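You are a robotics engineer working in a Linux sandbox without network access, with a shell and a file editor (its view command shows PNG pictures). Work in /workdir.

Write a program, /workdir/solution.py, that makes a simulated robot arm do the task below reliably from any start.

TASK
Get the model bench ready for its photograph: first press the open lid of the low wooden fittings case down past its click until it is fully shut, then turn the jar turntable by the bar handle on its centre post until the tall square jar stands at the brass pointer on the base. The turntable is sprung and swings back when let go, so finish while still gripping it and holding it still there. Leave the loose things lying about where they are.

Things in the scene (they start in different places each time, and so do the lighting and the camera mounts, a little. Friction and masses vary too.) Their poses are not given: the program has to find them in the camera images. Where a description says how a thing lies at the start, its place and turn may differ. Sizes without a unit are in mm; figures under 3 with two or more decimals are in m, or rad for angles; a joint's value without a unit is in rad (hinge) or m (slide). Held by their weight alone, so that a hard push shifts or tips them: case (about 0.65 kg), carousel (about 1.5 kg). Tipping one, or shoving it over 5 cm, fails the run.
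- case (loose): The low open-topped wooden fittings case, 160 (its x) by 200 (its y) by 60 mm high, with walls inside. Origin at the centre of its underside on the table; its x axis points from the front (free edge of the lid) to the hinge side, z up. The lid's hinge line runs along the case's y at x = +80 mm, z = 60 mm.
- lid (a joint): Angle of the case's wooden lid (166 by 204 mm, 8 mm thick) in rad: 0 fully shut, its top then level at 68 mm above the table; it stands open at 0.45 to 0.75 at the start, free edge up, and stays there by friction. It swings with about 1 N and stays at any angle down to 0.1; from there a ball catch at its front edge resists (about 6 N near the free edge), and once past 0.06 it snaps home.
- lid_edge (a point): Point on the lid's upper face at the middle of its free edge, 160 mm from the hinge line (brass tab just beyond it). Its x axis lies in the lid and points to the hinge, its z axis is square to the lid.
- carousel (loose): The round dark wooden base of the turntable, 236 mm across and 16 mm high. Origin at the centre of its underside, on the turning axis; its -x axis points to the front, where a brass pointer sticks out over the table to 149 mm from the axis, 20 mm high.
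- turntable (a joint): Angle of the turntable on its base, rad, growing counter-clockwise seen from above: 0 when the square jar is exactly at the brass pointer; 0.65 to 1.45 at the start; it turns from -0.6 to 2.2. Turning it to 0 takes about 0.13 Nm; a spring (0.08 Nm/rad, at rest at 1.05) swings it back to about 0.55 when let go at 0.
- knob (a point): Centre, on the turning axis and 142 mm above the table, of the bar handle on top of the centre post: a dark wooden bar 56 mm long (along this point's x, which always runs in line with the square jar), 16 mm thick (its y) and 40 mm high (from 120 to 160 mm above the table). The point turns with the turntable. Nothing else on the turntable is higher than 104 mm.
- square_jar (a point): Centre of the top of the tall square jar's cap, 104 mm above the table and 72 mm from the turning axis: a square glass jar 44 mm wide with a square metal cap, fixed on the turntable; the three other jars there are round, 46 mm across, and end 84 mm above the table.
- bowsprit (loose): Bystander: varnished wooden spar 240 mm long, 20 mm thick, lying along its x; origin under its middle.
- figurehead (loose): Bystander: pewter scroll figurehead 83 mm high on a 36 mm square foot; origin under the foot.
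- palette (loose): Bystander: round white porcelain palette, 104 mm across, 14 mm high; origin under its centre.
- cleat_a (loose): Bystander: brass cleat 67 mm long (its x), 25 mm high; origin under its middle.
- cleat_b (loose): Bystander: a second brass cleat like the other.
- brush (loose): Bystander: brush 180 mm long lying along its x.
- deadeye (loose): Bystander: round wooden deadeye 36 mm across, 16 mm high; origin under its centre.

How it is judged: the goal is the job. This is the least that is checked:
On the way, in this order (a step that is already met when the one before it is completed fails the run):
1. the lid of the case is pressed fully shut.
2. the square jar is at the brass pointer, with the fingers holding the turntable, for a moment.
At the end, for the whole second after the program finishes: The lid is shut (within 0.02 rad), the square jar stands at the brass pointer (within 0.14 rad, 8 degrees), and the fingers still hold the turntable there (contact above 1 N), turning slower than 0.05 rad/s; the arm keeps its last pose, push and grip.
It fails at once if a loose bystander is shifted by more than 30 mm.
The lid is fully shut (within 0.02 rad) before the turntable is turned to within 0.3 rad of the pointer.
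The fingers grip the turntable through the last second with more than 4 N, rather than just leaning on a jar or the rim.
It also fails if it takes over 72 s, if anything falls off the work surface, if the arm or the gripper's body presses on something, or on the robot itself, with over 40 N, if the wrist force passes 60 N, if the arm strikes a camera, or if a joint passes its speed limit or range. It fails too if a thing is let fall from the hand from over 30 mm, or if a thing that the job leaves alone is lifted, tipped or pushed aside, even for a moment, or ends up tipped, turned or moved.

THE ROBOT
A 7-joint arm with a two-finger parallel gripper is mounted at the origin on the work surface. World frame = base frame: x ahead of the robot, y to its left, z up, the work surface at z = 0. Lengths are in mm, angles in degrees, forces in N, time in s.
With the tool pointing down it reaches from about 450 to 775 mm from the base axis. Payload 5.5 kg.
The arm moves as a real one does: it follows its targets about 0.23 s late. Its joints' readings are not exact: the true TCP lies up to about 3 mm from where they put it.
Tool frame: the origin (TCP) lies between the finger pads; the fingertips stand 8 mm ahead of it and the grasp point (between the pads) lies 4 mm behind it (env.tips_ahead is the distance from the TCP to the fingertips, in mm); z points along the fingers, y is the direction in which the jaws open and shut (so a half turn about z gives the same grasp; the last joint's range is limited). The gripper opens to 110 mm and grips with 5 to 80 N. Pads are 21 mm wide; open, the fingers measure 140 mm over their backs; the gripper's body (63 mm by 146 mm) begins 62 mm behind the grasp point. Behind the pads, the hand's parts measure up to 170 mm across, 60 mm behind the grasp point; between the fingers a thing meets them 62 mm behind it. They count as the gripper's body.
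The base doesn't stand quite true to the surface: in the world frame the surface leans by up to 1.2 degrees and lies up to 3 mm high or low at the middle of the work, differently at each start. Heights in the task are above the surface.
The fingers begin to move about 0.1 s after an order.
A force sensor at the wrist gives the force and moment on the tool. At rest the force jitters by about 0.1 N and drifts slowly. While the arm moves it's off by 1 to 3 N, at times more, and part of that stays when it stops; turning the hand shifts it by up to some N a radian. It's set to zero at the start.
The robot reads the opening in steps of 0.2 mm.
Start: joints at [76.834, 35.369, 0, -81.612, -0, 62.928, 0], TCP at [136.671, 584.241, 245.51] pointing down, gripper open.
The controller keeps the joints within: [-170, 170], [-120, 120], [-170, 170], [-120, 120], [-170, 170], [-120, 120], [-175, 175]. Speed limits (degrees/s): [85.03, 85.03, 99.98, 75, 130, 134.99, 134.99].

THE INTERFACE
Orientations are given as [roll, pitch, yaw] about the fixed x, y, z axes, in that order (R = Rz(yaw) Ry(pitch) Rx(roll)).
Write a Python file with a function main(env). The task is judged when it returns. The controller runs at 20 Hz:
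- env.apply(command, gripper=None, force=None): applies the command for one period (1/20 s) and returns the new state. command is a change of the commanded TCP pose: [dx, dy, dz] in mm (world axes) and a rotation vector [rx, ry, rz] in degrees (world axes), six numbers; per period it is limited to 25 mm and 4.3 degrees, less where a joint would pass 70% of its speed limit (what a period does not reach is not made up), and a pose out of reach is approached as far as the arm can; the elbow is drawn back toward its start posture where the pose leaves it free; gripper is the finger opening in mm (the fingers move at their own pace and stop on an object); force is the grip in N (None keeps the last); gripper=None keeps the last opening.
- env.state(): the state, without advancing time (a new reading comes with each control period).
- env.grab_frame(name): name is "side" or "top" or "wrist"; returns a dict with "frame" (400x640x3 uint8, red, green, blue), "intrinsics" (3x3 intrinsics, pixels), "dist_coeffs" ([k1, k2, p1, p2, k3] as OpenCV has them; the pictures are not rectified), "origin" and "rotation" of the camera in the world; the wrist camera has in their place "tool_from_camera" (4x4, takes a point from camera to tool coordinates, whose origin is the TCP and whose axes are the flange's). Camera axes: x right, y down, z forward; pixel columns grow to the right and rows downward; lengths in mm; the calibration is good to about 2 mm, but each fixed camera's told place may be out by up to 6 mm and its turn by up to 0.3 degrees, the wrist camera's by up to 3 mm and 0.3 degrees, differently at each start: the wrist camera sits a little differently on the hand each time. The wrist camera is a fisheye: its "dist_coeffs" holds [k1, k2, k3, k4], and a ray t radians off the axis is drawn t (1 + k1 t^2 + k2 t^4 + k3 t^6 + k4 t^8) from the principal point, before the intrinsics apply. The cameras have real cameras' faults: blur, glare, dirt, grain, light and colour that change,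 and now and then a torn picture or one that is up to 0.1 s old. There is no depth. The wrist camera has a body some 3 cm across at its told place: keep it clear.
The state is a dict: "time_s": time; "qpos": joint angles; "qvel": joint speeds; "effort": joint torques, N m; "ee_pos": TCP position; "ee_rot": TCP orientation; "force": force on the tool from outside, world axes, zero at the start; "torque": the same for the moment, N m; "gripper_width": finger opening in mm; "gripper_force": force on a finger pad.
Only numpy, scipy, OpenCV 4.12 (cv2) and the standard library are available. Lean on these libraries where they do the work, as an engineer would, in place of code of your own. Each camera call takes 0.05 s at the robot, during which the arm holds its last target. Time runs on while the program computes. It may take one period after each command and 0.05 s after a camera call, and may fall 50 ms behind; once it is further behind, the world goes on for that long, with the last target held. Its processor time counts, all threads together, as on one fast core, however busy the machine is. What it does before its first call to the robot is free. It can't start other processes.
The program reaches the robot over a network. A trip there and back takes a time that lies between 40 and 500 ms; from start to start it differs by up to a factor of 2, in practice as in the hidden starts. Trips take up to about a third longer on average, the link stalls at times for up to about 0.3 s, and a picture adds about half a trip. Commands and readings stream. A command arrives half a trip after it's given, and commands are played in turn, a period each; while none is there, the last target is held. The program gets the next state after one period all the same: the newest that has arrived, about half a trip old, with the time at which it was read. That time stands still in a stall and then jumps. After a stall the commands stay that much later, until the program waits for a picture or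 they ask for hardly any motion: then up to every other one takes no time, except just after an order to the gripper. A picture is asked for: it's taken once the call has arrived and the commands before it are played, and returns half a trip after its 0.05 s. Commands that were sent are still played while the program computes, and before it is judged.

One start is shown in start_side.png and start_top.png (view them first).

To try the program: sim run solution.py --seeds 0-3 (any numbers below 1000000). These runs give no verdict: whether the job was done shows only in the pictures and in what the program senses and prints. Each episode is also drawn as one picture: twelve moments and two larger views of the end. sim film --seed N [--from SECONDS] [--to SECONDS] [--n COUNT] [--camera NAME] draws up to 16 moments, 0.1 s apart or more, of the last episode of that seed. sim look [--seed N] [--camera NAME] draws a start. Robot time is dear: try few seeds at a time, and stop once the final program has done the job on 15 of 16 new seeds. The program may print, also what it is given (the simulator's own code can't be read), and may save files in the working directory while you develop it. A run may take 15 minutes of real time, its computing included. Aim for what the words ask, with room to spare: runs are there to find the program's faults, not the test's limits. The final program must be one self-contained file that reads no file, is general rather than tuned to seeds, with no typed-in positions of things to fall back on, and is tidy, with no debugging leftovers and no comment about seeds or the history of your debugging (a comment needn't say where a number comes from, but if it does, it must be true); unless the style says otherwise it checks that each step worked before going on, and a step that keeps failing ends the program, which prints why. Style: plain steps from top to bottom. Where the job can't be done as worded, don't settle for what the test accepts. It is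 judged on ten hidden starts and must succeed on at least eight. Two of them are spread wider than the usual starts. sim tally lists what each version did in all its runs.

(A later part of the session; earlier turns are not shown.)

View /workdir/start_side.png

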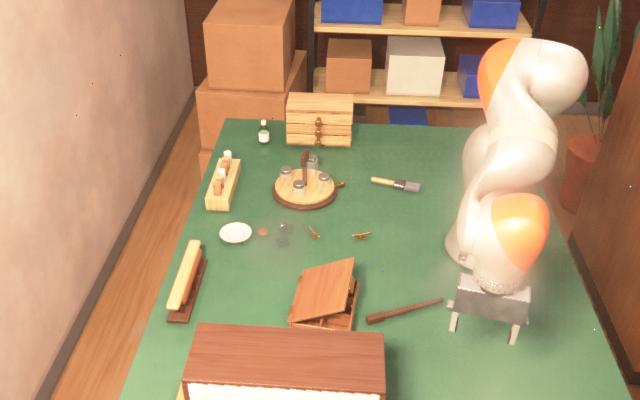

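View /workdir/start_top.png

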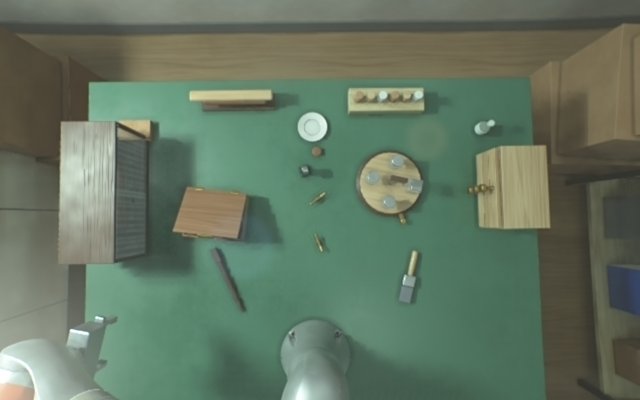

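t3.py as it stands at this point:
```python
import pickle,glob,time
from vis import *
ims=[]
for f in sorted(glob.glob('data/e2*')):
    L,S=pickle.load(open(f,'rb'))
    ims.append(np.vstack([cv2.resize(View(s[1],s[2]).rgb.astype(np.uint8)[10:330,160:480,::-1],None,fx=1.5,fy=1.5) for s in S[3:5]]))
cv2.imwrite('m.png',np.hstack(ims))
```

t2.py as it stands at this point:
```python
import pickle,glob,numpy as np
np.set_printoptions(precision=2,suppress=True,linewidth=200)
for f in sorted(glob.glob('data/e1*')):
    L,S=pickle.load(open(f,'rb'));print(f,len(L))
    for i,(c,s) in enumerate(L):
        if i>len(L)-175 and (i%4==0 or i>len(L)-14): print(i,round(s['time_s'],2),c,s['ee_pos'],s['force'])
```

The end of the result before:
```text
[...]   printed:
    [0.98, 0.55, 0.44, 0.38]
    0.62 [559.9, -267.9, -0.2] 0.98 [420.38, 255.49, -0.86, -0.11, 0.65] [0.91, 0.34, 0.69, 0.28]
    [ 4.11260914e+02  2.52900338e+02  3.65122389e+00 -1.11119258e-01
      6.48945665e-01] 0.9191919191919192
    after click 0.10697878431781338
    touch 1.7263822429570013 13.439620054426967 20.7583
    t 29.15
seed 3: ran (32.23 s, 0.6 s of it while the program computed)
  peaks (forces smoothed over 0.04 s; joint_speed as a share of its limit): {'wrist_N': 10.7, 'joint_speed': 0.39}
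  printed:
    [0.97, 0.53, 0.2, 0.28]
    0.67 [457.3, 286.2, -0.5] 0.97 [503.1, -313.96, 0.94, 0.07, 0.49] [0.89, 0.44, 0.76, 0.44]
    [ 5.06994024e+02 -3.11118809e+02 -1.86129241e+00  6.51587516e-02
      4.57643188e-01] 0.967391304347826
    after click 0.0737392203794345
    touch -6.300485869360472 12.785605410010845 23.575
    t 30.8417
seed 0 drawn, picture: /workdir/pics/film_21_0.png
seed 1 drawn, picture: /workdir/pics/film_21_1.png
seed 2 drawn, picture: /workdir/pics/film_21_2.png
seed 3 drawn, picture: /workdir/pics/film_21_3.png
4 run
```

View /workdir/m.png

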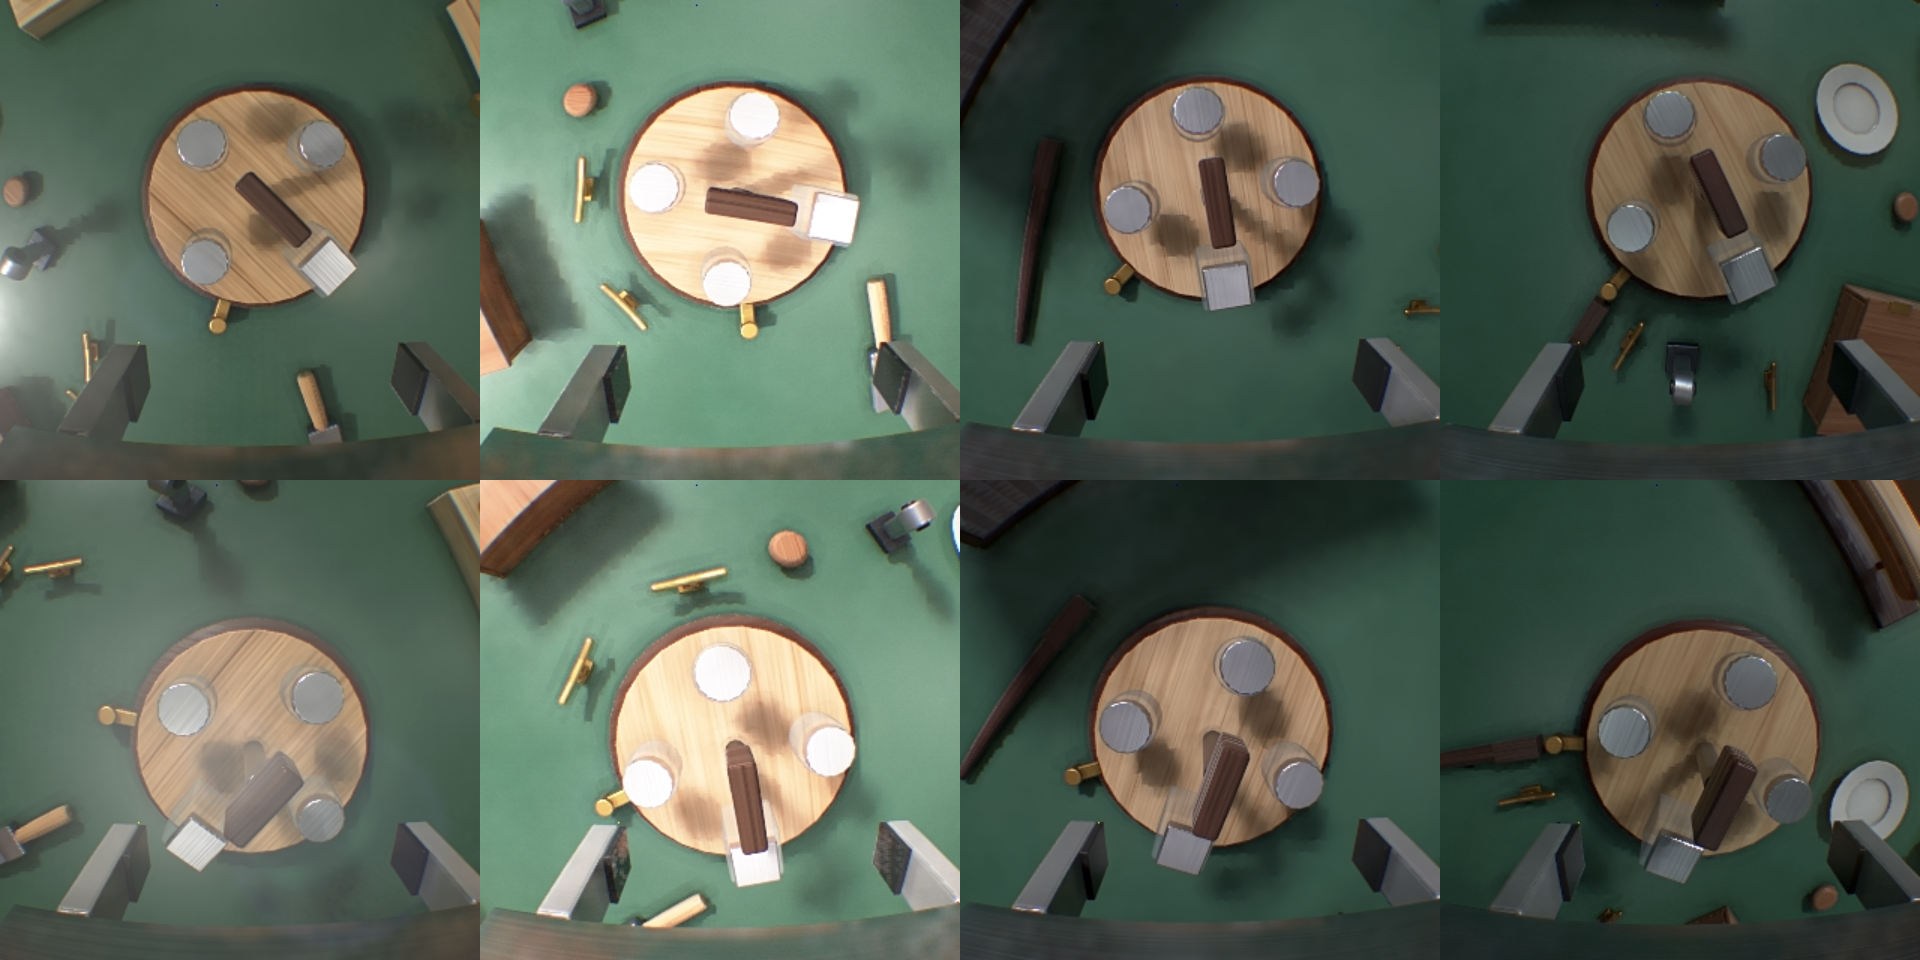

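```bash
cd /workdir; cat > solution.py <<'E'
"""Presses the lid of the fittings case shut, then turns the square jar to the pointer and holds it.

Lengths are in mm and angles in rad, unless a name or a call says degrees.
"""
import itertools

import cv2
import numpy as np
from scipy.ndimage import map_coordinates
from scipy.optimize import least_squares
from scipy.spatial.transform import Rotation

cv2.setNumThreads(1)

# The things.
HINGE = np.array([80.0, 0.0, 60.0])     # middle of the hinge line, in the case's frame
LID_THICKNESS = 8.0
CATCH_ANGLE = 0.1                       # the lid meets its catch here
BASE_RADIUS, BASE_HEIGHT = 118.0, 16.0
BAR_THICKNESS, BAR_MIDDLE = 16.0, 140.0
JAR_CIRCLE = 72.0

# The robot.
PERIOD = 0.05
PAD_WIDTH = 21.0
SEARCH_RING = (330.0, 830.0)            # distances from the base axis at which things are looked for
NEAR_REACH = 435.0                      # nearer than this, the hand leans so as to reach
TRAVEL_HEIGHT = 310.0

# The work.
PRESS_RADIUS = 135.0                    # from the hinge line to where the fingertips press
GRIP_FORCE = 30.0
ATTEMPTS = 2


class Failure(Exception):
    """A step that did not work."""


# ---------------------------------------------------------------- geometry

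def rpy(degrees):
    return Rotation.from_euler("xyz", degrees, degrees=True)


def wrapped(angle, period=2 * np.pi):
    return (angle + period / 2) % period - period / 2


def bearing(position):
    return np.arctan2(position[1], position[0])


def placed(points, position, yaw):
    """Takes points from the frame of an upright thing to the world."""
    c, s = np.cos(yaw), np.sin(yaw)
    return np.asarray(points, float) @ np.array([[c, s, 0], [-s, c, 0], [0, 0, 1]]) + position


def grid(x, y, z):
    return np.array(list(itertools.product(x, y, z)), float)


def circle(radius, height, count):
    t = np.linspace(0, 2 * np.pi, count, endpoint=False)
    return np.c_[radius * np.cos(t), radius * np.sin(t), np.full(count, height)]


def on_lid(points, angle):
    """Takes points given from the hinge line, with the lid shut, to the case's frame."""
    c, s = np.cos(angle), np.sin(angle)
    return np.asarray(points, float) @ np.array([[c, 0, -s], [0, 1, 0], [s, 0, c]]) + HINGE


def case_model(p):
    """Convex parts of the case for p = x, y, z, yaw, lid angle."""
    body = grid((-80, 80), (-100, 100), (0, 60))
    lid = on_lid(grid((-164, 2), (-102, 102), (0, LID_THICKNESS)), p[4])
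    return [placed(body, p[:3], p[3]), placed(lid, p[:3], p[3])]


def base_model(p):
    """The turntable's base for p = x, y, z."""
    return [np.vstack([circle(BASE_RADIUS, 0, 60), circle(BASE_RADIUS, BASE_HEIGHT, 60)]) + p[:3]]


def bar_model(p):
    """The bar handle for p = x, y, z of the table under it, and its direction."""
    return [placed(grid((-28, 28), (-8, 8), (120, 160)), p[:3], p[3])]


def cap_rims(grow):
    """Points round the four jar caps, grown by a margin, with the square jar along x."""
    half, along = 18 + grow, np.linspace(-15, 15, 7)
    square = np.vstack([grid(along, (-half, half), [104]), grid((-half, half), along, [104])])
    rounds = [placed(circle(20 + grow, 84, 20) + [JAR_CIRCLE, 0, 0], 0, k * np.pi / 2) for k in (1, 2, 3)]
    return np.vstack([square + [JAR_CIRCLE, 0, 0]] + rounds)


# Marks, as points on them and points just beside them, for a direction along x.
CAPS = cap_rims(-3), cap_rims(3)
BAR = grid(range(-24, 25, 4), (-5, 0, 5), [160]), grid(range(-24, 25, 4), (-20, -14, 14, 20), [150])
POINTER = (grid(range(122, 147, 3), (-3, 0, 3), [16]),
           np.vstack([grid(range(124, 149, 4), (-14, 14), [12]), grid((156, 160), (-3, 3), [16])]))


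# ---------------------------------------------------------------- vision

class View:
    """The median of a few pictures from one camera, as colour measures that light changes little."""

    def __init__(self, shots, state):
        shot = shots[0]
        self.K = np.array(shot["intrinsics"], float)
        self.dist = np.array(shot["dist_coeffs"], float)
        if "tool_from_camera" in shot:
            mount, tool = np.array(shot["tool_from_camera"]), rpy(state["ee_rot"]).as_matrix()
            self.lens, self.R, self.origin = cv2.fisheye, tool @ mount[:3, :3], tool @ mount[:3, 3] + state["ee_pos"]
        else:
            self.lens, self.R, self.origin = cv2, rpy(shot["rotation"]).as_matrix(), np.array(shot["origin"], float)
        rgb = np.median([s["frame"] for s in shots], axis=0).astype(np.float32)
        red, green, blue = cv2.split(np.log(cv2.GaussianBlur(rgb, (0, 0), 0.9) + 8))
        self.maps = {"wood": red - green,       # wood against the green cloth
                     "brass": red - blue,       # brass against the cloth
                     "metal": blue - red,       # grey caps against the pale turntable
                     "dark": -green}            # the bar against the pale turntable

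    def project(self, points):
        local = ((points - self.origin) @ self.R).reshape(-1, 1, 3)
        pixels = self.lens.projectPoints(local, np.zeros(3), np.zeros(3), self.K, self.dist)[0]
        return pixels.reshape(points.shape[:-1] + (2,))

    def sample(self, measure, pixels):
        return map_coordinates(self.maps[measure], [pixels[..., 1], pixels[..., 0]], order=1, mode="nearest")

    def contrast(self, measure, mark, centre, angles):
        """How far a mark stands out from what is beside it, for each angle about the centre."""
        on, beside = [self.sample(measure, self.project(np.array([placed(points, centre, a) for a in angles])))
                      for points in mark]
        return on.mean(axis=1) - beside.mean(axis=1)


def outline(view, parts, spacing):
    """Samples the outline of convex parts. Returns a function giving their pixels, and their normals."""
    corners = np.vstack(parts)
    local = (corners - view.origin) @ view.R
    flat = (1000 * local[:, :2] / local[:, 2:]).astype(np.float32)
    hulls, start = [], 0
    for part in parts:
        hulls.append(start + cv2.convexHull(flat[start:start + len(part)], returnPoints=False)[:, 0])
        start += len(part)
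    samples = []
    for hull in hulls:
        others = [flat[other] for other in hulls if other is not hull]
        for a, b in zip(hull, np.roll(hull, -1)):
            count = max(1, int(np.linalg.norm(corners[a] - corners[b]) / spacing))
            for t in (np.arange(count) + 0.5) / count:
                q = (1 - t) * local[a] + t * local[b]
                if all(cv2.pointPolygonTest(other, tuple(1000 * q[:2] / q[2]), False) < 0 for other in others):
                    samples.append((a, b, t))
    a, b, t = np.array(samples).T
    a, b, t = a.astype(int), b.astype(int), t[:, None]

    def pixels_of(moved_parts, ahead=0.0):
        moved = np.vstack(moved_parts)
        return view.project((1 - t - ahead) * moved[a] + (t + ahead) * moved[b])

    along = pixels_of(parts, 0.01) - pixels_of(parts)
    along /= np.linalg.norm(along, axis=1, keepdims=True) + 1e-9
    return pixels_of, np.c_[along[:, 1], -along[:, 0]]


def nearest_edges(view, measure, pixels, normals, span):
    """Where the measure falls most steeply along each normal, and a weight for the size of the fall."""
    steps = np.arange(-span - 1.5, span + 1.6, 0.5)
    profile = view.sample(measure, pixels[:, None] + steps[:, None] * normals[:, None])
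    falls, steps = profile[:, :-6] - profile[:, 6:], steps[3:-3]
    best = np.argmax(falls * (1 - 0.4 * (steps / span) ** 2), axis=1)
    fall = falls[np.arange(len(best)), best]
    weight = np.clip(fall / max(0.6 * np.percentile(fall, 70), 0.03), 0, 1)
    return pixels + steps[best, None] * normals, weight


def fit_outline(views, model, guess, slack, spans, measure="wood", spacing=8.0):
    """Fits a model to edges searched within shrinking spans of pixels.

    The slack says how far each parameter may stray from the guess. Views after the first may
    shift a little, for their calibration errors. Returns the fit and the share of it on edges.
    """
    size = len(guess)
    start = p = np.r_[guess, np.zeros(2 * len(views))]
    slack = np.r_[slack, 0.01, 0.01, np.ones(2 * len(views) - 2)]
    for span in spans:
        terms, weights = [], []
        for view, shift in zip(views, p[size:].reshape(-1, 2)):
            pixels_of, normals = outline(view, model(p), spacing)
            edges, weight = nearest_edges(view, measure, pixels_of(model(p)) + shift, normals, span)
            terms.append((pixels_of, normals, edges))
            weights.append(weight)
        weight, scale = np.concatenate(weights), max(0.7, span / 4)

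        def misses(q):
            parts = model(q)
            return np.concatenate([((pixels_of(parts) + shift - edges) * normals).sum(axis=1)
                                   for (pixels_of, normals, edges), shift in zip(terms, q[size:].reshape(-1, 2))])

        def residuals(q):
            return np.r_[0.5 * weight * scale * np.arctan(misses(q) / scale), (q - start) / slack]

        p = least_squares(residuals, p, x_scale=slack, max_nfev=6).x
    return p[:size], float(np.mean((np.abs(misses(p)) < 1.2) & (weight > 0.5)))


def best_fit(fits, least_share, name):
    fit, share = max(fits, key=lambda pair: pair[1])
    if share < least_share:
        raise Failure(f"cannot make out the {name} (only {share:.0%} of its outline matches)")
    return fit


def search_table(top, side):
    """Finds the case and the turntable's base in the fixed cameras' views."""
    cell = 4.0
    x, y = np.meshgrid(np.arange(100, 1000, cell), np.arange(-900, 900, cell), indexing="ij")
    u, v = np.meshgrid(*[np.arange(-40, 41) * cell] * 2, indexing="ij")
    free = (np.hypot(x, y) > SEARCH_RING[0]) & (np.hypot(x, y) < SEARCH_RING[1]) & (x > 250)

    def plan_view(height):
        wood = top.sample("wood", top.project(np.dstack([x, y, np.full_like(x, height)])))
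        cloth = cv2.morphologyEx(cv2.blur(wood, (5, 5)), cv2.MORPH_OPEN, np.ones((75, 75)))
        wood -= cv2.blur(cloth, (25, 25))
        return np.clip(wood / np.percentile(wood[free], 90), 0, 1)

    def match(plan, depth, band):
        inner, outer = (depth > 0) & (depth < band), (depth < 0) & (depth > -band)
        return cv2.filter2D(plan, -1, inner / inner.sum() - outer / outer.sum()) * free

    score, fits = match(plan_view(BASE_HEIGHT), BASE_RADIUS - np.hypot(u, v), 12), []
    for _ in range(4):
        i = np.argmax(score)
        fits.append(fit_outline([top], base_model, [x.flat[i], y.flat[i], 0], [30, 30, 3], (4, 2, 2)))
        score[np.hypot(x - x.flat[i], y - y.flat[i]) < 100] = 0
    base = best_fit(fits, 0.6, "turntable")

    free &= np.hypot(x - base[0], y - base[1]) > BASE_RADIUS + 60
    plan, matches = plan_view(70.0), []
    for yaw in np.radians(np.arange(-90, 90, 7.5)):
        a, b = u * np.cos(yaw) + v * np.sin(yaw), v * np.cos(yaw) - u * np.sin(yaw)
        score = match(plan, np.minimum(84 - np.abs(a), 106 - np.abs(b)), 24)
        i = np.argmax(score)
        matches.append((score.flat[i], x.flat[i], y.flat[i], yaw))
    _, case_x, case_y, yaw = max(matches)
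    fits = [fit_outline([top, side], case_model, [case_x, case_y, 0, yaw + k * np.pi / 2, 0.6],
                        [30, 30, 3, 0.3, 0.15], (10, 7, 5, 4, 3)) for k in range(4)]
    return best_fit(fits, 0.5, "case"), base


def fit_base(view, guess):
    return best_fit([fit_outline([view], base_model, guess, [10, 10, 4], (14, 8, 4, 2, 2))], 0.4, "turntable's base")


def measure_turntable(views, base):
    """Returns the table point under the bar, and the directions of the square jar and of the pointer.

    The views are taken half a turn of the hand apart, so that the camera's mounting error cancels.
    """
    angles = np.radians(np.arange(0, 360, 1.0))
    centres = [fit_base(view, base) for view in views]

    def contrast(measure, mark, angles):
        return np.mean([view.contrast(measure, mark, centre, angles) for view, centre in zip(views, centres)], axis=0)

    bar_score, caps_score = contrast("dark", BAR, angles), contrast("metal", CAPS, angles)
    jar = angles[np.argmax(bar_score / np.ptp(bar_score) + caps_score / np.ptp(caps_score))]
    bars = [best_fit([fit_outline([view], bar_model, np.r_[centre, jar], [5, 5, 1, 0.1], (6, 4, 2, 2), "dark", 3.0)],
                     0.4, "bar handle") for view, centre in zip(views, centres)]
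    bar = np.mean(bars, axis=0)

    # The square jar is at one end of the bar, and rests 0.3 to 1.8 counter-clockwise of the pointer.
    lags = np.arange(0.3, 1.8, 0.005)
    options = []
    for jar in (bar[3], bar[3] + np.pi):
        score = contrast("brass", POINTER, jar - lags)
        options.append((score.max(), contrast("metal", CAPS, [jar])[0], jar, jar - lags[np.argmax(score)]))
    brass, _, jar, pointer = max(options, key=lambda option: option[0] + 2 * option[1])
    if brass < 0.12:
        raise Failure("cannot make out the brass pointer")
    DBG(np.round(centres,1).tolist(), np.round(bars,2).tolist(), np.round(options,3).tolist())
    return bar[:3], jar, pointer
E
cat > t3.py <<'E'
import pickle,glob,time
import solution as S_
from solution import *
S_.DBG=print
ims=[]
for f in sorted(glob.glob('data/e2*')):
    L,S=pickle.load(open(f,'rb'))
    V=[View(s[1],s[2]) for s in S]
    case,base=search_table(V[0],V[1]); t=time.process_time()
    c,jar,ptr=measure_turntable(V[3:5],base);print(c,jar,ptr,jar-ptr,time.process_time()-t)
    col=[]
    for v,s in zip(V[3:5],S[3:5]):
        im=cv2.resize(s[1][0]['frame'][...,::-1],None,fx=3,fy=3,interpolation=cv2.INTER_CUBIC)
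        b=fit_base(v,base)
        def dr(P,col):
            for q in P: cv2.circle(im,tuple(int(a) for a in np.round(q*3+1)),1,col,-1)
        dr(v.project(placed(cap_rims(0),b,jar)),(0,0,255))
        dr(v.project(placed(POINTER[0],b,ptr)),(0,0,255));dr(v.project(placed(POINTER[1],b,ptr)),(255,0,0))
        dr(outline(v,base_model(b),8)[0](base_model(b)),(0,255,255))
        bb,sh=fit_outline([v], bar_model, np.r_[b, jar], [5, 5, 1, 0.1], (6, 4, 2, 2), "dark", 3.0);print(sh)
        dr(outline(v,bar_model(bb),3)[0](bar_model(bb)),(0,255,255))
        q=v.project(b+[0,0,30])*3
        col.append(cv2.getRectSubPix(im,(620,620),(float(q[0]),float(q[1]))))
    ims.append(np.vstack(col))
cv2.imwrite('m.png',np.hstack(ims[:3]))
E
python3 t3.py
```

View /workdir/m.png

```text
[[555.0, -269.0, -8.8], [555.9, -269.7, -6.9]] [[551.94, -272.84, -8.84, 3.5], [553.8, -274.19, -7.04, 3.56]] [[0.616, 0.163, 3.527, 2.407], [0.017, 0.121, 6.669, 5.019]]
[ 552.86848275 -273.51558188   -7.94050497] 3.5269266503312675 2.4069266503312665 1.120000000000001 0.15110122999999986
0.8055555555555556
0.7083333333333334
[[504.1, -96.4, -4.3], [504.2, -97.2, -2.5]] [[503.45, -100.47, -4.48, 4.36], [504.52, -100.5, -2.56, 4.36]] [[0.755, 0.177, 4.364, 3.084], [0.001, 0.153, 7.505, 6.755]]
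[ 503.98425753 -100.48453657   -3.51859577] 4.363750210764213 3.0837502107642116 1.2800000000000011 0.1517684199999998
0.9722222222222222
0.9166666666666666
[[458.7, 293.1, -5.8], [457.6, 292.9, -4.4]] [[456.35, 289.17, -5.94, 3.85], [454.73, 289.79, -4.49, 3.93]] [[1.011, 0.201, 3.888, 2.908], [0.013, 0.147, 7.029, 5.314]]
[455.54218644 289.4802544   -5.21540404] 3.887605676961046 2.9076056769610457 0.9800000000000004 0.1623694699999998
0.9722222222222222
0.8333333333333334
[[642.3, 115.6, -8.5], [640.6, 113.9, -5.7]] [[644.81, 113.43, -8.62, 3.77], [641.68, 111.84, -5.82, 3.84]] [[0.827, 0.248, 3.807, 2.592], [0.111, 0.212, 6.949, 5.279]]
[643.2440961  112.63372383  -7.21739124] 3.806910934589663 2.591910934589662 1.2150000000000007 0.16244194999999984
0.9027777777777778
0.875
```

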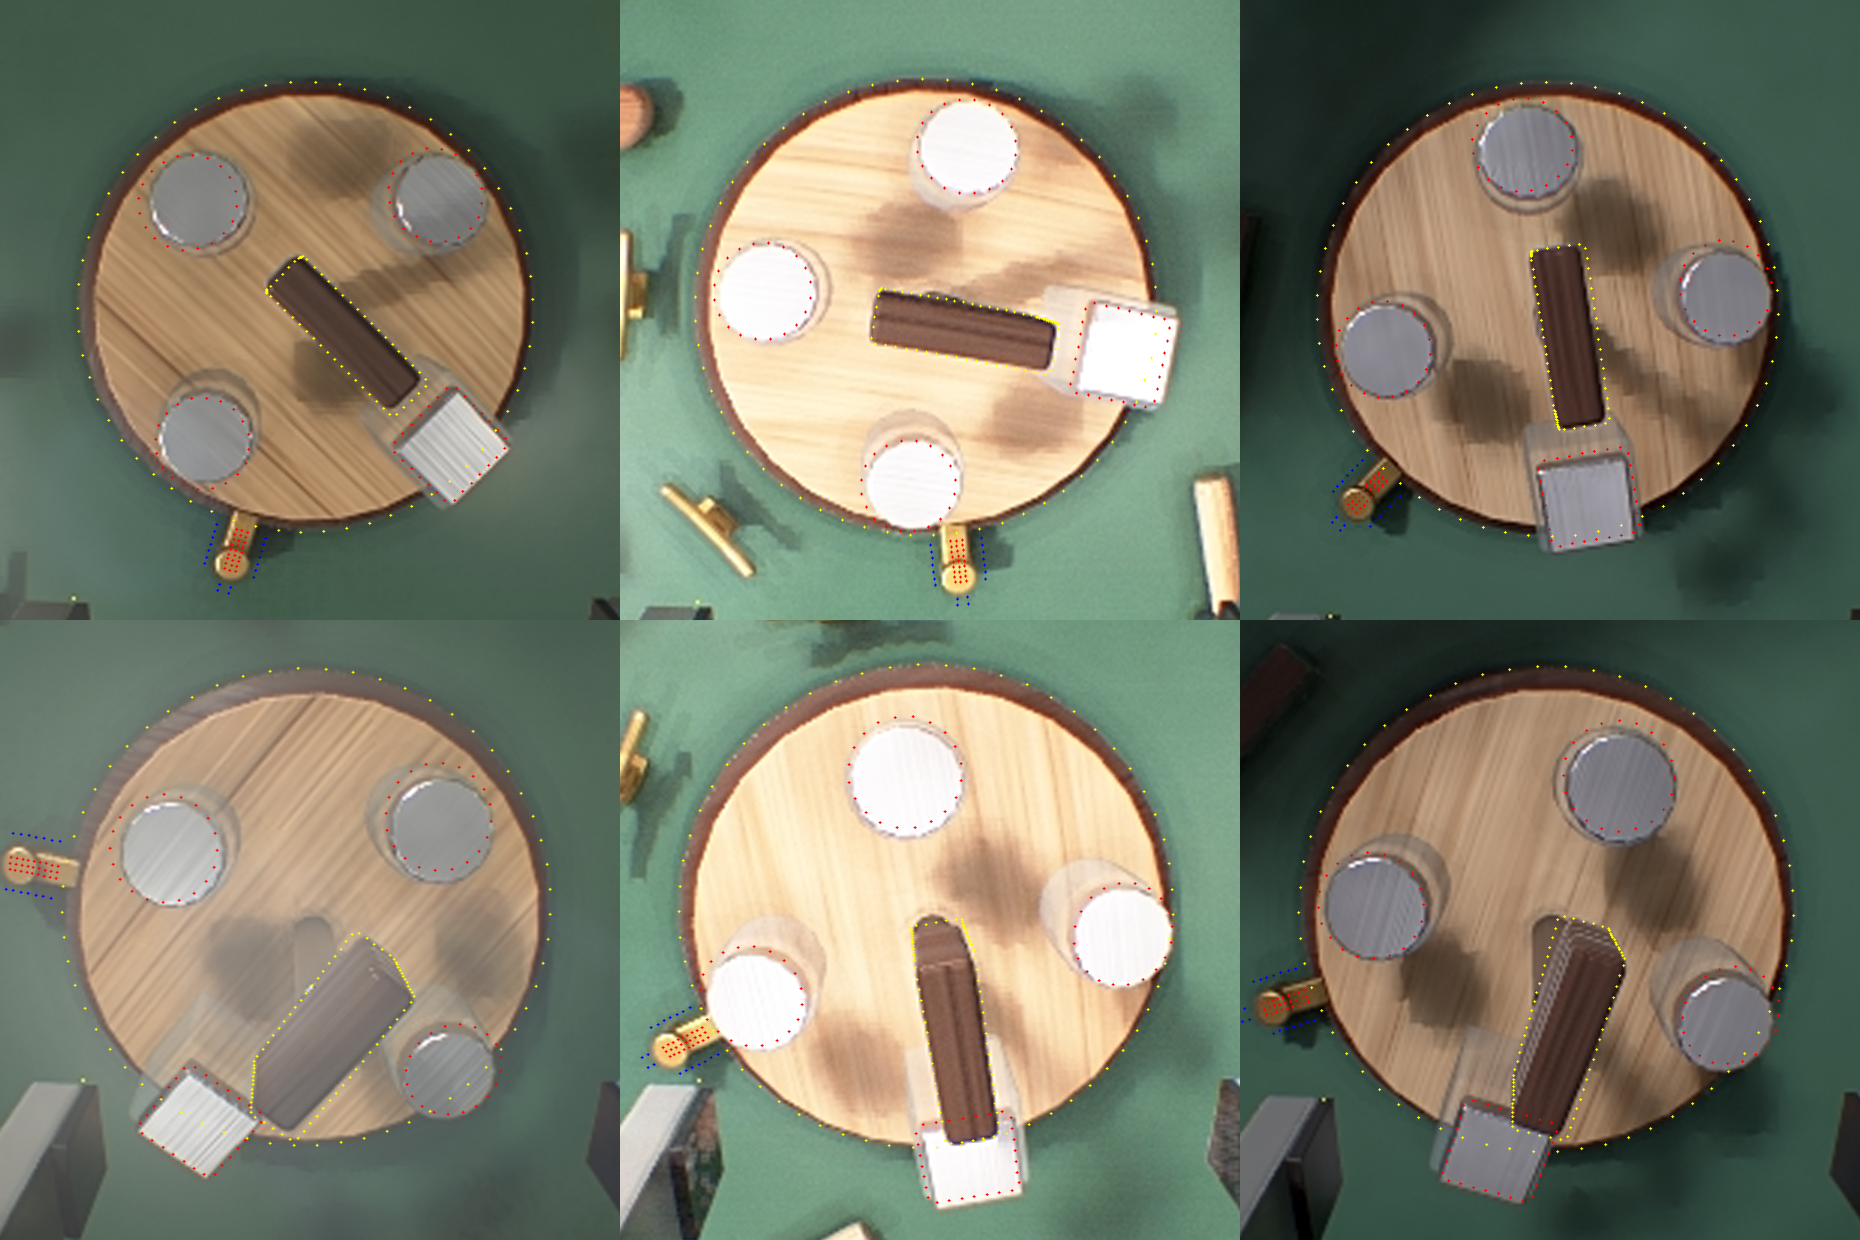

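```bash
cd /workdir; python3 - <<'E'
s=open('solution.py').read()
i=s.index('def measure_turntable')
s=s[:i]+'''def fit_caps(view, centre, jar):
    """Refines the centre of the four caps and the direction of the square jar."""
    return best_fit([fit_outline([view], caps_model, np.r_[centre, jar], [4, 4, 3, 0.1], (5, 3, 2, 2), "metal", 5.0)],
                    0.3, "jars")


def measure_turntable(views, base):
    """Returns the table point under the bar, and the directions of the square jar and of the pointer.

    The views are taken half a turn of the hand apart, so that the camera's mounting error cancels.
    """
    centres = [fit_base(view, base) for view in views]

    def contrast(measure, mark, angles):
        return np.mean([view.contrast(measure, mark, centre, angles) for view, centre in zip(views, centres)], axis=0)

    angles = np.radians(np.arange(360))
    bar_score, caps_score = contrast("dark", BAR, angles), contrast("metal", CAPS, angles)
    along_bar = angles[np.argmax(bar_score / np.ptp(bar_score) + caps_score / np.ptp(caps_score))]

    # The square jar is at one end of the bar, and rests counter-clockwise of the pointer.
    options, lags = [], np.arange(0.35, 1.7, 0.005)
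    for jar in (along_bar, along_bar + np.pi):
        score = contrast("brass", POINTER, jar - lags)
        options.append((score.max(), contrast("metal", CAPS, [jar])[0], jar, jar - lags[np.argmax(score)]))
    brass, _, jar, pointer = max(options, key=lambda option: option[0] + 2 * option[1])
    if brass < 0.12:
        raise Failure("cannot make out the brass pointer")

    caps = [fit_caps(view, centre, jar) for view, centre in zip(views, centres)]
    jar = np.mean(caps, axis=0)[3]
    bars = [best_fit([fit_outline([view], bar_model, np.r_[cap[:3], jar], [4, 4, 1, 0.01], (5, 3, 2, 2), "dark", 3.0)],
                     0.4, "bar handle") for view, cap in zip(views, caps)]
    DBG(np.round(centres,1).tolist(), np.round(caps,3).tolist(), np.round(bars,2).tolist(), np.round(options,3).tolist())
    return np.mean(bars, axis=0)[:3], jar, pointer


def jar_direction(view, axis, expected):
    """The direction of the square jar, given to within an eighth of a turn."""
    angles = expected + np.radians(np.arange(-40, 41))
    return fit_caps(view, axis, angles[np.argmax(view.contrast("metal", CAPS, axis, angles))])[3]


# ---------------------------------------------------------------- the arm

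def hand_rotation(position, yaw):
    """The hand pointing down, its top leaning outward where the place is too near the base."""
    lean = np.clip((NEAR_REACH - np.hypot(*position[:2])) / 260, 0, 0.35)
    return Rotation.from_rotvec(placed([0, lean, 0], 0, bearing(position))) * rpy([180, 0, np.degrees(yaw)])


def hand_yaw(direction, position):
    """Of the hand's two yaws along a direction, the one that keeps the last joint nearer its middle."""
    middle = bearing(position) + np.pi
    return middle + wrapped(direction - middle, np.pi)


class Arm:
    """Keeps count of the commanded TCP position and yaw, since the robot takes only changes."""

    def __init__(self, env):
        self.env = env
        self.state = env.state()
        self.adopt_pose()

    def adopt_pose(self):
        self.position, self.rotation = np.array(self.state["ee_pos"]), rpy(self.state["ee_rot"])
        middle = bearing(self.position) + np.pi
        self.yaw = middle + wrapped(np.radians(self.state["ee_rot"][2]) - middle)

    def step(self, position, yaw, **grip):
        rotation = hand_rotation(position, yaw)
        turn = (rotation * self.rotation.inv()).as_rotvec(degrees=True)
        self.state = self.env.apply(np.r_[position - self.position, turn], **grip)
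        self.position, self.rotation, self.yaw = position, rotation, yaw

    def wait(self, seconds):
        states = []
        for _ in range(round(seconds / PERIOD)):
            self.step(self.position, self.yaw)
            states.append(self.state)
        return states

    def fingers(self, opening, force):
        self.step(self.position, self.yaw, gripper=opening, force=force)

    def mean_force(self):
        return np.mean([state["force"] for state in self.wait(0.25)], axis=0)

    def settle(self):
        """Waits until the readings have caught up with the commands. False if they do not."""
        for _ in range(50):
            self.wait(PERIOD)
            if (np.linalg.norm(self.state["ee_pos"] - self.position) < 0.4
                    and (rpy(self.state["ee_rot"]) * self.rotation.inv()).magnitude() < 0.003):
                return True
        return False

    def glide(self, position, yaw, speed=200.0, turn_speed=0.9, force_limit=np.inf):
        """Sends a smooth move, which curves round the base so as to stay within reach."""
        start, end = [np.array([np.hypot(*p[:2]), bearing(p), p[2], a])
                      for p, a in ((self.position, self.yaw), (position, yaw))]
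        change, force = end - start, self.state["force"]
        length = np.linalg.norm(change[:3] * [1, max(start[0], end[0]), 1])
        seconds = max(length / speed, abs(change[3] - change[1]) / turn_speed, 0.5)
        for t in np.linspace(0, 1, int(seconds / PERIOD) + 1)[1:]:
            radius, angle, height, turned = start + t * t * (3 - 2 * t) * change
            self.step(placed([radius, 0, height], 0, angle), turned)
            if np.linalg.norm(self.state["force"] - force) > force_limit:
                raise Failure("the hand met an unexpected force")

    def move(self, position, yaw, **options):
        for _ in range(ATTEMPTS):
            self.glide(position, yaw, **options)
            if self.settle():
                return
            self.adopt_pose()
        raise Failure(f"the hand does not get to {np.round(position)}")

    def rise(self, height):
        self.glide(np.r_[self.position[:2], height], self.yaw)

    def look(self, camera):
        shots = [self.env.grab_frame(camera) for _ in range(3)]
        self.wait(PERIOD)
        return View(shots, self.state)


# ---------------------------------------------------------------- the steps

def find_things(arm):
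    return search_table(arm.look("top"), arm.look("side"))


def shut_lid(arm, case):
    # Measure the case and its lid from close by.
    yaw = hand_yaw(case[3], case)
    arm.rise(TRAVEL_HEIGHT)
    arm.fingers(110, GRIP_FORCE)
    arm.move(placed([CAMERA_OFFSET, 0, TRAVEL_HEIGHT - 20], case[:3], yaw), yaw)
    view = arm.look("wrist")
    case = best_fit([fit_outline([view], case_model, np.r_[case[:4], angle], [10, 10, 5, 0.1, 0.1], (12, 8, 5, 3, 2))
                     for angle in (case[4], CATCH_ANGLE)], 0.5, "case")
    print(f"case at {np.round(case[:3])}, yaw {case[3]:.2f}, lid open {case[4]:.2f}")

    def tcp_at(angle):
        """The TCP's place when the front edge of the fingertips rests on the lid at this angle."""
        point = on_lid([-PRESS_RADIUS, 0, LID_THICKNESS], angle) + [PAD_WIDTH / 2, 0, arm.env.tips_ahead]
        return placed(point, case[:3], case[3])

    def lower(angle, speed):
        angle -= speed * PERIOD / PRESS_RADIUS
        arm.step(tcp_at(angle), yaw)
        return angle

    # Swing the lid down along its arc with shut fingers, to a little short of the catch.
    angle = case[4] + 0.2
    arm.fingers(0, GRIP_FORCE)
    arm.move(tcp_at(angle), yaw, force_limit=15)
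    while angle > CATCH_ANGLE + 0.09:
        angle = lower(angle, 40.0)
    arm.settle()
    rest = arm.mean_force()[2]

    # Feel for the catch, whose height tells where the lid's very stiff stop is.
    patience = 30
    while arm.state["force"][2] - rest < 3.0:
        if angle > 0.03:
            angle = lower(angle, 4.0)
        elif patience:
            patience -= len(arm.wait(PERIOD))
        else:
            raise Failure("felt no catch under the lid")
    shut_height = arm.state["ee_pos"][2] - CATCH_ANGLE * PRESS_RADIUS

    # Press past the click, after which the lid no longer pushes back.
    while arm.position[2] > shut_height + 2.2:
        angle = lower(angle, 5.0)
    arm.settle()
    if arm.mean_force()[2] - rest > 3.0:
        raise Failure("the lid's catch did not click")

    # Creep on until the lid is felt lying on the case.
    while arm.state["force"][2] - rest < 3.0:
        if arm.position[2] < shut_height - 3.5:
            raise Failure("did not feel the lid lying shut")
        angle = lower(angle, 0.6)
    print(f"lid shut, {arm.state['ee_pos'][2] - shut_height:+.1f} mm from the height its catch foretold")
    arm.step(arm.position + [0, 0, 2], yaw)


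def turn_jar_to_pointer(arm, base):
    # Look straight down on the turntable twice, half a turn of the hand apart.
    if arm.state["gripper_width"] > BAR_THICKNESS / 2:
        arm.fingers(GRIP_OPENING, GRIP_FORCE)
        arm.wait(0.8)
    arm.rise(LOOK_HEIGHT)
    arm.fingers(110, GRIP_FORCE)
    views = []
    for yaw in bearing(base) + np.pi + np.array([-0.5, 0.5]) * np.pi:
        arm.move(placed([CAMERA_OFFSET, 0, LOOK_HEIGHT], base, yaw), yaw)
        views.append(arm.look("wrist"))
    axis, jar, pointer = measure_turntable(views, base)
    print(f"handle at {np.round(axis)}, square jar {jar - pointer:.2f} from the pointer")

    # Grip the bar, with the hand set so that the turn is centred in the last joint's range.
    yaw = hand_yaw((jar + pointer) / 2, axis) + (jar - pointer) / 2
    arm.fingers(GRIP_OPENING, GRIP_FORCE)
    arm.move(axis + [0, 0, 195], yaw)
    grip_point = axis + [0, 0, BAR_MIDDLE]
    arm.move(grip_point, yaw, speed=40.0, force_limit=10)
    arm.fingers(0, GRIP_FORCE)
    for _ in range(60):
        if all(holds_bar(state) for state in arm.wait(0.25)):
            break
    else:
        raise Failure("the fingers did not get hold of the bar")

    # Turn, see where the jar has got to, and turn on by what is missing.
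    error = jar - pointer
    for _ in range(3):
        arm.glide(grip_point, arm.yaw - error, turn_speed=0.3, force_limit=25)
        arm.settle()
        error = jar_direction(arm.look("wrist"), axis, pointer) - pointer
        print(f"square jar {np.degrees(error):+.1f} degrees from the pointer")
        if abs(error) < 0.035:
            break
    else:
        raise Failure("the square jar does not come to the pointer")
    if not all(holds_bar(state) for state in arm.wait(1.0)):
        raise Failure("the fingers lost the bar")


def holds_bar(state):
    return abs(state["gripper_width"] - BAR_THICKNESS) < 4 and state["gripper_force"] > GRIP_FORCE / 3


def attempt(step, *arguments):
    """Runs a step, again if it fails, and gives up if it keeps failing."""
    for _ in range(ATTEMPTS):
        try:
            return step(*arguments)
        except Failure as failure:
            print(f"{step.__name__}: {failure}")
    raise Failure(f"{step.__name__} failed {ATTEMPTS} times")


def main(env):
    arm = Arm(env)
    try:
        case, base = attempt(find_things, arm)
        attempt(shut_lid, arm, case)
        attempt(turn_jar_to_pointer, arm, base)
    except Failure as failure:
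        print(f"stopped: {failure}")
    else:
        print("done: the lid is shut and the square jar is held at the pointer")
'''
s=s.replace('''def cap_rims(grow):''','''def caps_model(p):
    """The tops of the four jar caps for p = x, y, z of the table under them, and the square jar's direction."""
    square = grid((-SQUARE_CAP, SQUARE_CAP), (-SQUARE_CAP, SQUARE_CAP), [104])
    caps = [square] + [circle(ROUND_CAP, 84, 20)] * 3
    return [placed(cap + [JAR_CIRCLE, 0, 0], p[:3], p[3] + k * np.pi / 2) for k, cap in enumerate(caps)]


def cap_rims(grow):''').replace('18 + grow','SQUARE_CAP + grow').replace('20 + grow','ROUND_CAP + grow')
s=s.replace('JAR_CIRCLE = 72.0\n','JAR_CIRCLE = 72.0                       # from the axis to the jars\nSQUARE_CAP, ROUND_CAP = 18.0, 20.0      # half-widths of the caps\n')
s=s.replace('TRAVEL_HEIGHT = 310.0\n','CAMERA_OFFSET = 76.0                    # from the wrist camera to the TCP, along the tool\'s x\nTRAVEL_HEIGHT, LOOK_HEIGHT = 310.0, 240.0\n')
s=s.replace('GRIP_FORCE = 30.0','GRIP_OPENING, GRIP_FORCE = 50.0, 30.0')
s=s.replace('for _ in range(60):\n        if all(holds','for _ in range(14):\n        if all(holds')
open('solution.py','w').write(s)
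E
cat > dbg_tail.py <<'E'

import pickle,time
DBG=print
_main=main
class Spy:
    def __init__(s,env): s.env=env; s.tips_ahead=env.tips_ahead; s.log=[]; s.shots=[]; s.cur=[]
    def state(s): return s.env.state()
    def apply(s,c,**k):
        st=s.env.apply(c,**k); s.log.append((c,k,st))
        if s.cur: s.shots.append((None,s.cur,st)); s.cur=[]
        return st
    def grab_frame(s,n):
        f=s.env.grab_frame(n); s.cur.append(f); return f
def main(env):
    spy=Spy(env); name='/workdir/data/r_%d.pkl'%time.time_ns(); print(name)
    try: _main(spy)
    finally: pickle.dump((spy.log,spy.shots),open(name,'wb'))
E
cat solution.py dbg_tail.py > dbg.py; sim run dbg.py --seeds 0-2
```

```text
seed 0: ran (46.42 s, 0.67 s of it while the program computed)
  peaks (forces smoothed over 0.04 s; joint_speed as a share of its limit): {'wrist_N': 10.3, 'joint_speed': 0.54}
  printed:
    /workdir/data/r_1799223093169252522.pkl
    case at [452. 282.   9.], yaw 0.14, lid open 0.74
    lid shut, -0.0 mm from the height its catch foretold
    [[505.2, -94.8, -5.0], [505.9, -97.3, -4.2]] [[504.969, -96.214, -4.344, 4.372], [505.684, -99.808, -4.11, 4.376]] [[503.8, -97.52, -4.51, 4.37], [507.0, -101.2, -4.19, 4.37]] [[0.736, 0.198, 4.363, 3.083], [0.003, 0.12, 7.505, 6.68]]
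    handle at [505. -99.  -4.], square jar 1.29 from the pointer
    square jar +0.2 degrees from the pointer
    done: the lid is shut and the square jar is held at the pointer
seed 1: ran (45.74 s, 0.62 s of it while the program computed)
  peaks (forces smoothed over 0.04 s; joint_speed as a share of its limit): {'wrist_N': 10.47, 'joint_speed': 0.53}
  printed:
    /workdir/data/r_1799223093169299472.pkl
    case at [ 501. -170.    2.], yaw -0.01, lid open 0.72
    lid shut, -0.0 mm from the height its catch foretold
    [[645.1, 114.6, -9.3], [641.8, 112.3, -8.5]] [[646.064, 114.732, -9.972, 3.784], [642.455, 111.397, -8.717, 3.787]] [[647.16, 114.03, -9.98, 3.79], [644.87, 110.41, -8.81, 3.79]] [[0.825, 0.306, 3.787, 2.592], [0.075, 0.217, 6.929, 5.299]]
    handle at [646. 112.  -9.], square jar 1.19 from the pointer
    square jar +0.4 degrees from the pointer
    done: the lid is shut and the square jar is held at the pointer
seed 2: ran (42.29 s, 0.68 s of it while the program computed)
  peaks (forces smoothed over 0.04 s; joint_speed as a share of its limit): {'wrist_N': 10.28, 'joint_speed': 0.53}
  printed:
    /workdir/data/r_1799223093169343892.pkl
    case at [411. 253.   4.], yaw -0.11, lid open 0.65
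    lid shut, -0.1 mm from the height its catch foretold
    [[555.9, -266.3, -9.6], [556.9, -270.3, -7.8]] [[555.577, -268.05, -11.427, 3.493], [555.971, -273.374, -9.193, 3.502]] [[554.75, -269.25, -11.51, 3.5], [556.22, -275.89, -9.26, 3.5]] [[0.786, 0.236, 3.491, 2.401], [0.006, 0.153, 6.632, 5.162]]
    handle at [ 555. -273.  -10.], square jar 1.10 from the pointer
    square jar +0.8 degrees from the pointer
    done: the lid is shut and the square jar is held at the pointer
seed 0 drawn, picture: /workdir/pics/film_24_0.png
seed 1 drawn, picture: /workdir/pics/film_24_1.png
seed 2 drawn, picture: /workdir/pics/film_24_2.png
3 run
```

View /workdir/pics/film_24_2.png

```bash
cd /workdir; cat > t2.py <<'E'
import pickle,glob,numpy as np,sys
np.set_printoptions(precision=2,suppress=True,linewidth=200)
for f in sorted(glob.glob('data/r_*'))[-int(sys.argv[1]):]:
    L,S=pickle.load(open(f,'rb'));print(f,len(L))
    k=max(i for i,l in enumerate(L) if l[1].get('gripper')==0)
    for i,(c,g,s) in enumerate(L):
        if i>=k and (i-k)%8==0: print(i,round(s['time_s'],2),s['ee_pos'],s['ee_rot'][2].round(1),s['force'],s['torque'],round(s['gripper_width'],1),round(s['gripper_force'],1))
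E
python3 t2.py 3
```

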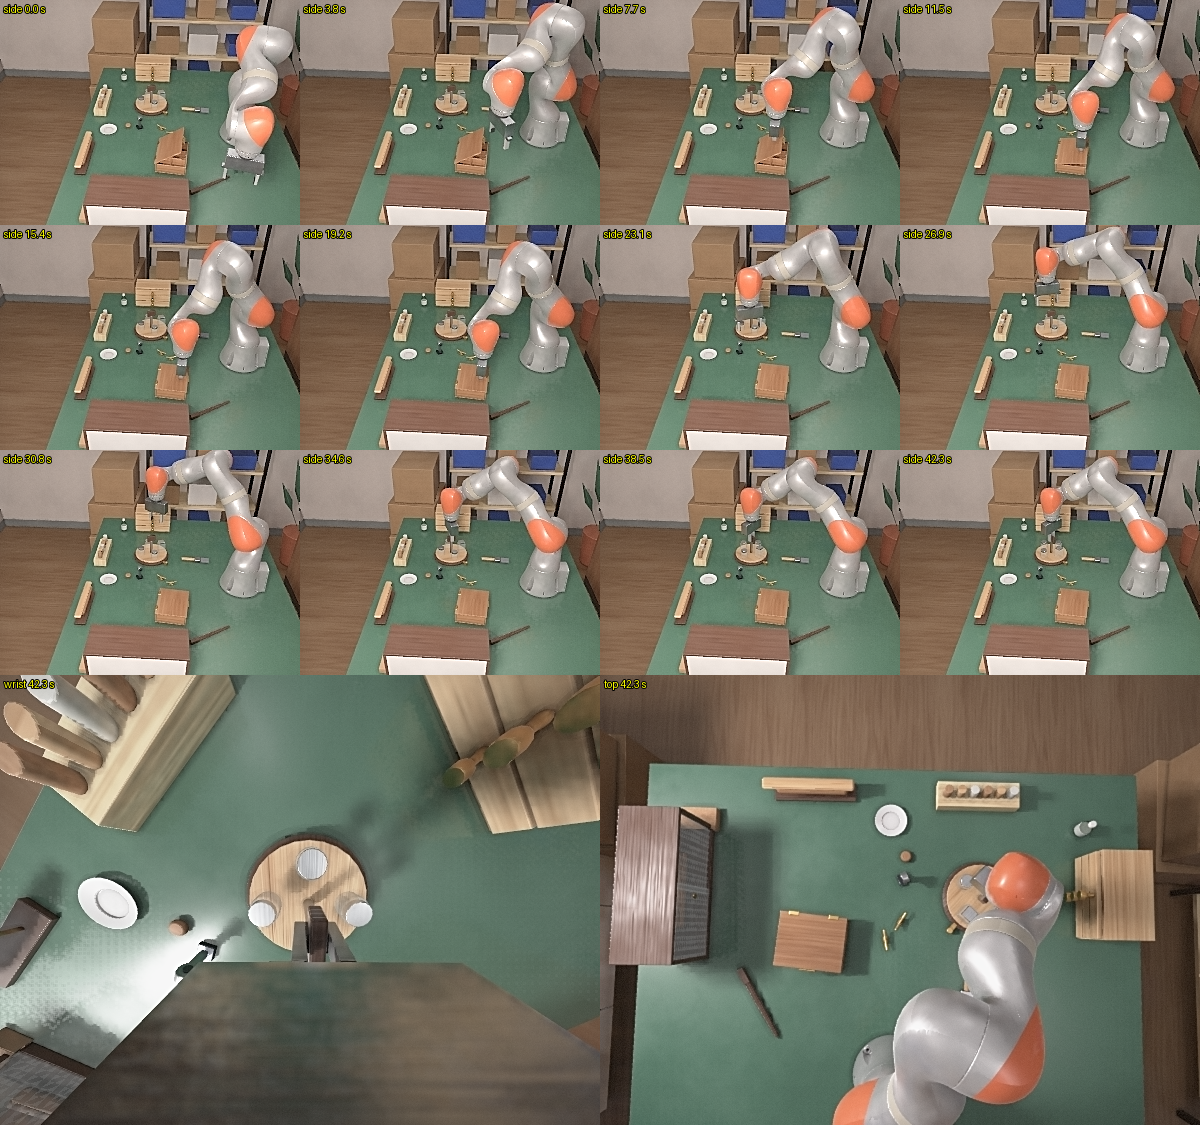

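```text
data/r_1799223093169252522.pkl 791
661 37.79 [505.38 -99.36 135.82] -109.4 [ 0.04 -0.06  0.24] [ 0.   -0.01 -0.01] 50.0 0.0
669 38.19 [505.31 -99.32 135.6 ] -109.4 [-0.2   0.09 -0.53] [0.06 0.16 0.01] 15.9 30.0
677 38.59 [505.31 -99.36 135.6 ] -109.4 [-0.12  0.   -0.39] [0.04 0.16 0.02] 15.9 30.0
685 38.99 [505.33 -99.36 135.6 ] -109.7 [-0.14  0.27 -0.62] [0.04 0.15 0.02] 15.9 30.0
693 39.39 [505.3  -99.38 135.6 ] -112.3 [ 0.19  0.07 -0.78] [0.02 0.15 0.04] 15.9 30.0
701 39.79 [505.32 -99.4  135.59] -117.8 [ 0.56 -0.66 -1.52] [0.01 0.18 0.06] 15.9 30.0
709 40.19 [505.31 -99.38 135.57] -125.6 [ 1.72 -0.99 -1.48] [0.03 0.28 0.07] 15.9 30.0
717 40.59 [505.31 -99.39 135.55] -134.9 [ 2.41 -1.53 -2.42] [0.04 0.24 0.09] 15.9 30.1
725 40.99 [505.34 -99.43 135.58] -145.0 [ 2.69 -2.56 -2.71] [0.07 0.21 0.1 ] 15.9 30.1
733 41.39 [505.28 -99.42 135.58] -155.2 [ 2.78 -2.53 -2.56] [0.15 0.33 0.11] 15.9 30.2
741 41.79 [505.24 -99.46 135.56] -164.7 [ 1.63 -2.94 -2.08] [0.22 0.38 0.12] 15.9 30.2
749 42.19 [505.25 -99.42 135.56] -173.0 [ 2.35 -3.26 -2.13] [0.29 0.41 0.14] 15.9 30.2
757 42.58 [505.24 -99.44 135.58] -179.1 [ 1.38 -4.06 -1.51] [0.32 0.44 0.15] 15.9 30.2
765 42.99 [505.2  -99.45 135.55] 177.3 [ 1.43 -3.25 -2.32] [0.35 0.37 0.14] 15.9 30.2
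773 44.1 [505.21 -99.5  135.58] 176.7 [ 0.93 -4.13 -1.7 ] [0.24 0.45 0.13] 15.9 30.2
781 44.49 [505.21 -99.41 135.55] 176.7 [ 1.26 -3.37 -2.13] [0.41 0.38 0.14] 15.9 30.2
789 44.89 [505.23 -99.39 135.55] 176.7 [ 1.16 -3.27 -2.09] [0.42 0.37 0.14] 15.9 30.2
data/r_1799223093169299472.pkl 786
661 37.3 [646.01 112.17 130.81] -143.1 [-0.49 -0.15  0.09] [-0.   -0.01 -0.  ] 50.0 0.0
669 37.72 [645.96 112.31 130.6 ] -143.1 [ 0.17  0.2  -0.15] [0.5  0.27 0.02] 15.9 30.1
677 38.12 [645.97 112.3  130.61] -143.1 [0.05 0.06 0.2 ] [0.5  0.29 0.01] 15.9 30.1
685 38.52 [645.97 112.35 130.6 ] -143.4 [0.17 0.45 0.15] [0.55 0.3  0.02] 15.9 30.1
693 38.91 [645.94 112.31 130.58] -146.2 [-0.25  0.41  0.  ] [0.51 0.29 0.04] 15.9 30.0
701 39.32 [645.99 112.27 130.6 ] -152.2 [-0.35  0.42 -0.43] [0.4  0.21 0.04] 15.9 30.0
709 39.72 [645.98 112.22 130.54] -160.4 [ 0.38 -0.05 -0.75] [0.22 0.08 0.06] 15.9 30.0
717 40.12 [646.01 112.13 130.54] -169.6 [ 0.22 -0.84 -1.23] [ 0.01 -0.01  0.08] 15.9 29.9
725 40.52 [646.02 112.07 130.56] -178.5 [ 1.44 -1.57 -1.97] [-0.26 -0.02  0.1 ] 15.9 29.9
733 40.92 [646.06 112.01 130.57] 171.4 [ 1.66 -1.98 -1.26] [-0.56 -0.    0.11] 15.9 30.0
741 41.32 [646.01 111.92 130.56] 162.2 [ 0.93 -2.27 -1.25] [-0.8   0.13  0.13] 15.9 30.0
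749 41.72 [645.96 111.95 130.54] 154.8 [-0.02 -2.47 -0.84] [-0.99  0.26  0.14] 15.9 30.1
757 42.12 [645.96 111.94 130.55] 150.1 [ 0.04 -2.26 -0.58] [-0.97  0.34  0.15] 15.9 30.1
765 43.31 [645.98 111.85 130.6 ] 148.5 [-0.2  -2.98 -0.01] [-1.15  0.4   0.14] 15.9 30.1
773 43.71 [645.95 111.95 130.57] 148.5 [-0.31 -2.2   0.09] [-1.01  0.42  0.15] 15.9 30.1
781 44.11 [645.93 111.95 130.57] 148.5 [-0.43 -2.06  0.37] [-1.    0.44  0.15] 15.9 30.1
data/r_1799223093169343892.pkl 732
612 34.2 [ 555.53 -272.56  129.84] -159.6 [-0.11 -0.31 -0.04] [ 0.01 -0.02  0.  ] 50.0 0.0
620 34.59 [ 555.48 -272.5   129.62] -159.6 [ 0.03  0.02 -0.04] [0.49 0.12 0.03] 15.9 30.0
628 35.0 [ 555.47 -272.49  129.61] -159.6 [-0.3  -0.3   0.33] [0.47 0.15 0.04] 15.9 30.0
636 35.4 [ 555.48 -272.49  129.62] -160.0 [-0.17  0.16  0.35] [0.49 0.13 0.05] 15.9 30.0
644 35.8 [ 555.46 -272.48  129.58] -163.1 [ 0.26 -0.12  0.35] [0.5  0.14 0.06] 15.9 30.0
652 36.2 [ 555.45 -272.48  129.59] -169.4 [ 0.06 -0.02  0.08] [0.54 0.15 0.07] 15.9 30.0
660 36.6 [ 555.42 -272.55  129.56] -178.0 [ 0.49 -0.68 -0.56] [0.54 0.1  0.09] 15.9 30.1
668 37.0 [ 555.46 -272.52  129.57] 172.1 [ 0.57 -0.49 -1.03] [0.56 0.03 0.1 ] 16.1 30.1
676 37.4 [ 555.45 -272.54  129.52] 161.9 [ 0.42 -0.83 -1.6 ] [ 0.58 -0.04  0.11] 16.1 30.1
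684 37.8 [ 555.47 -272.51  129.56] 152.4 [ 0.5  -1.21 -1.24] [ 0.63 -0.02  0.12] 16.1 30.1
692 38.2 [ 555.42 -272.57  129.54] 146.4 [-0.16 -1.11 -1.93] [ 0.68 -0.    0.13] 16.1 30.1
700 38.6 [ 555.37 -272.63  129.53] 140.6 [-0.75 -1.96 -1.31] [0.53 0.1  0.14] 16.1 30.1
708 39.0 [ 555.38 -272.56  129.51] 137.8 [-0.77 -1.51 -1.55] [0.61 0.01 0.13] 16.1 30.1
716 40.1 [ 555.41 -272.55  129.55] 137.5 [-1.03 -1.48 -1.2 ] [0.64 0.04 0.14] 16.1 30.1
724 40.5 [ 555.41 -272.52  129.54] 137.5 [-1.01 -1.4  -1.03] [0.67 0.06 0.13] 16.1 30.1
```

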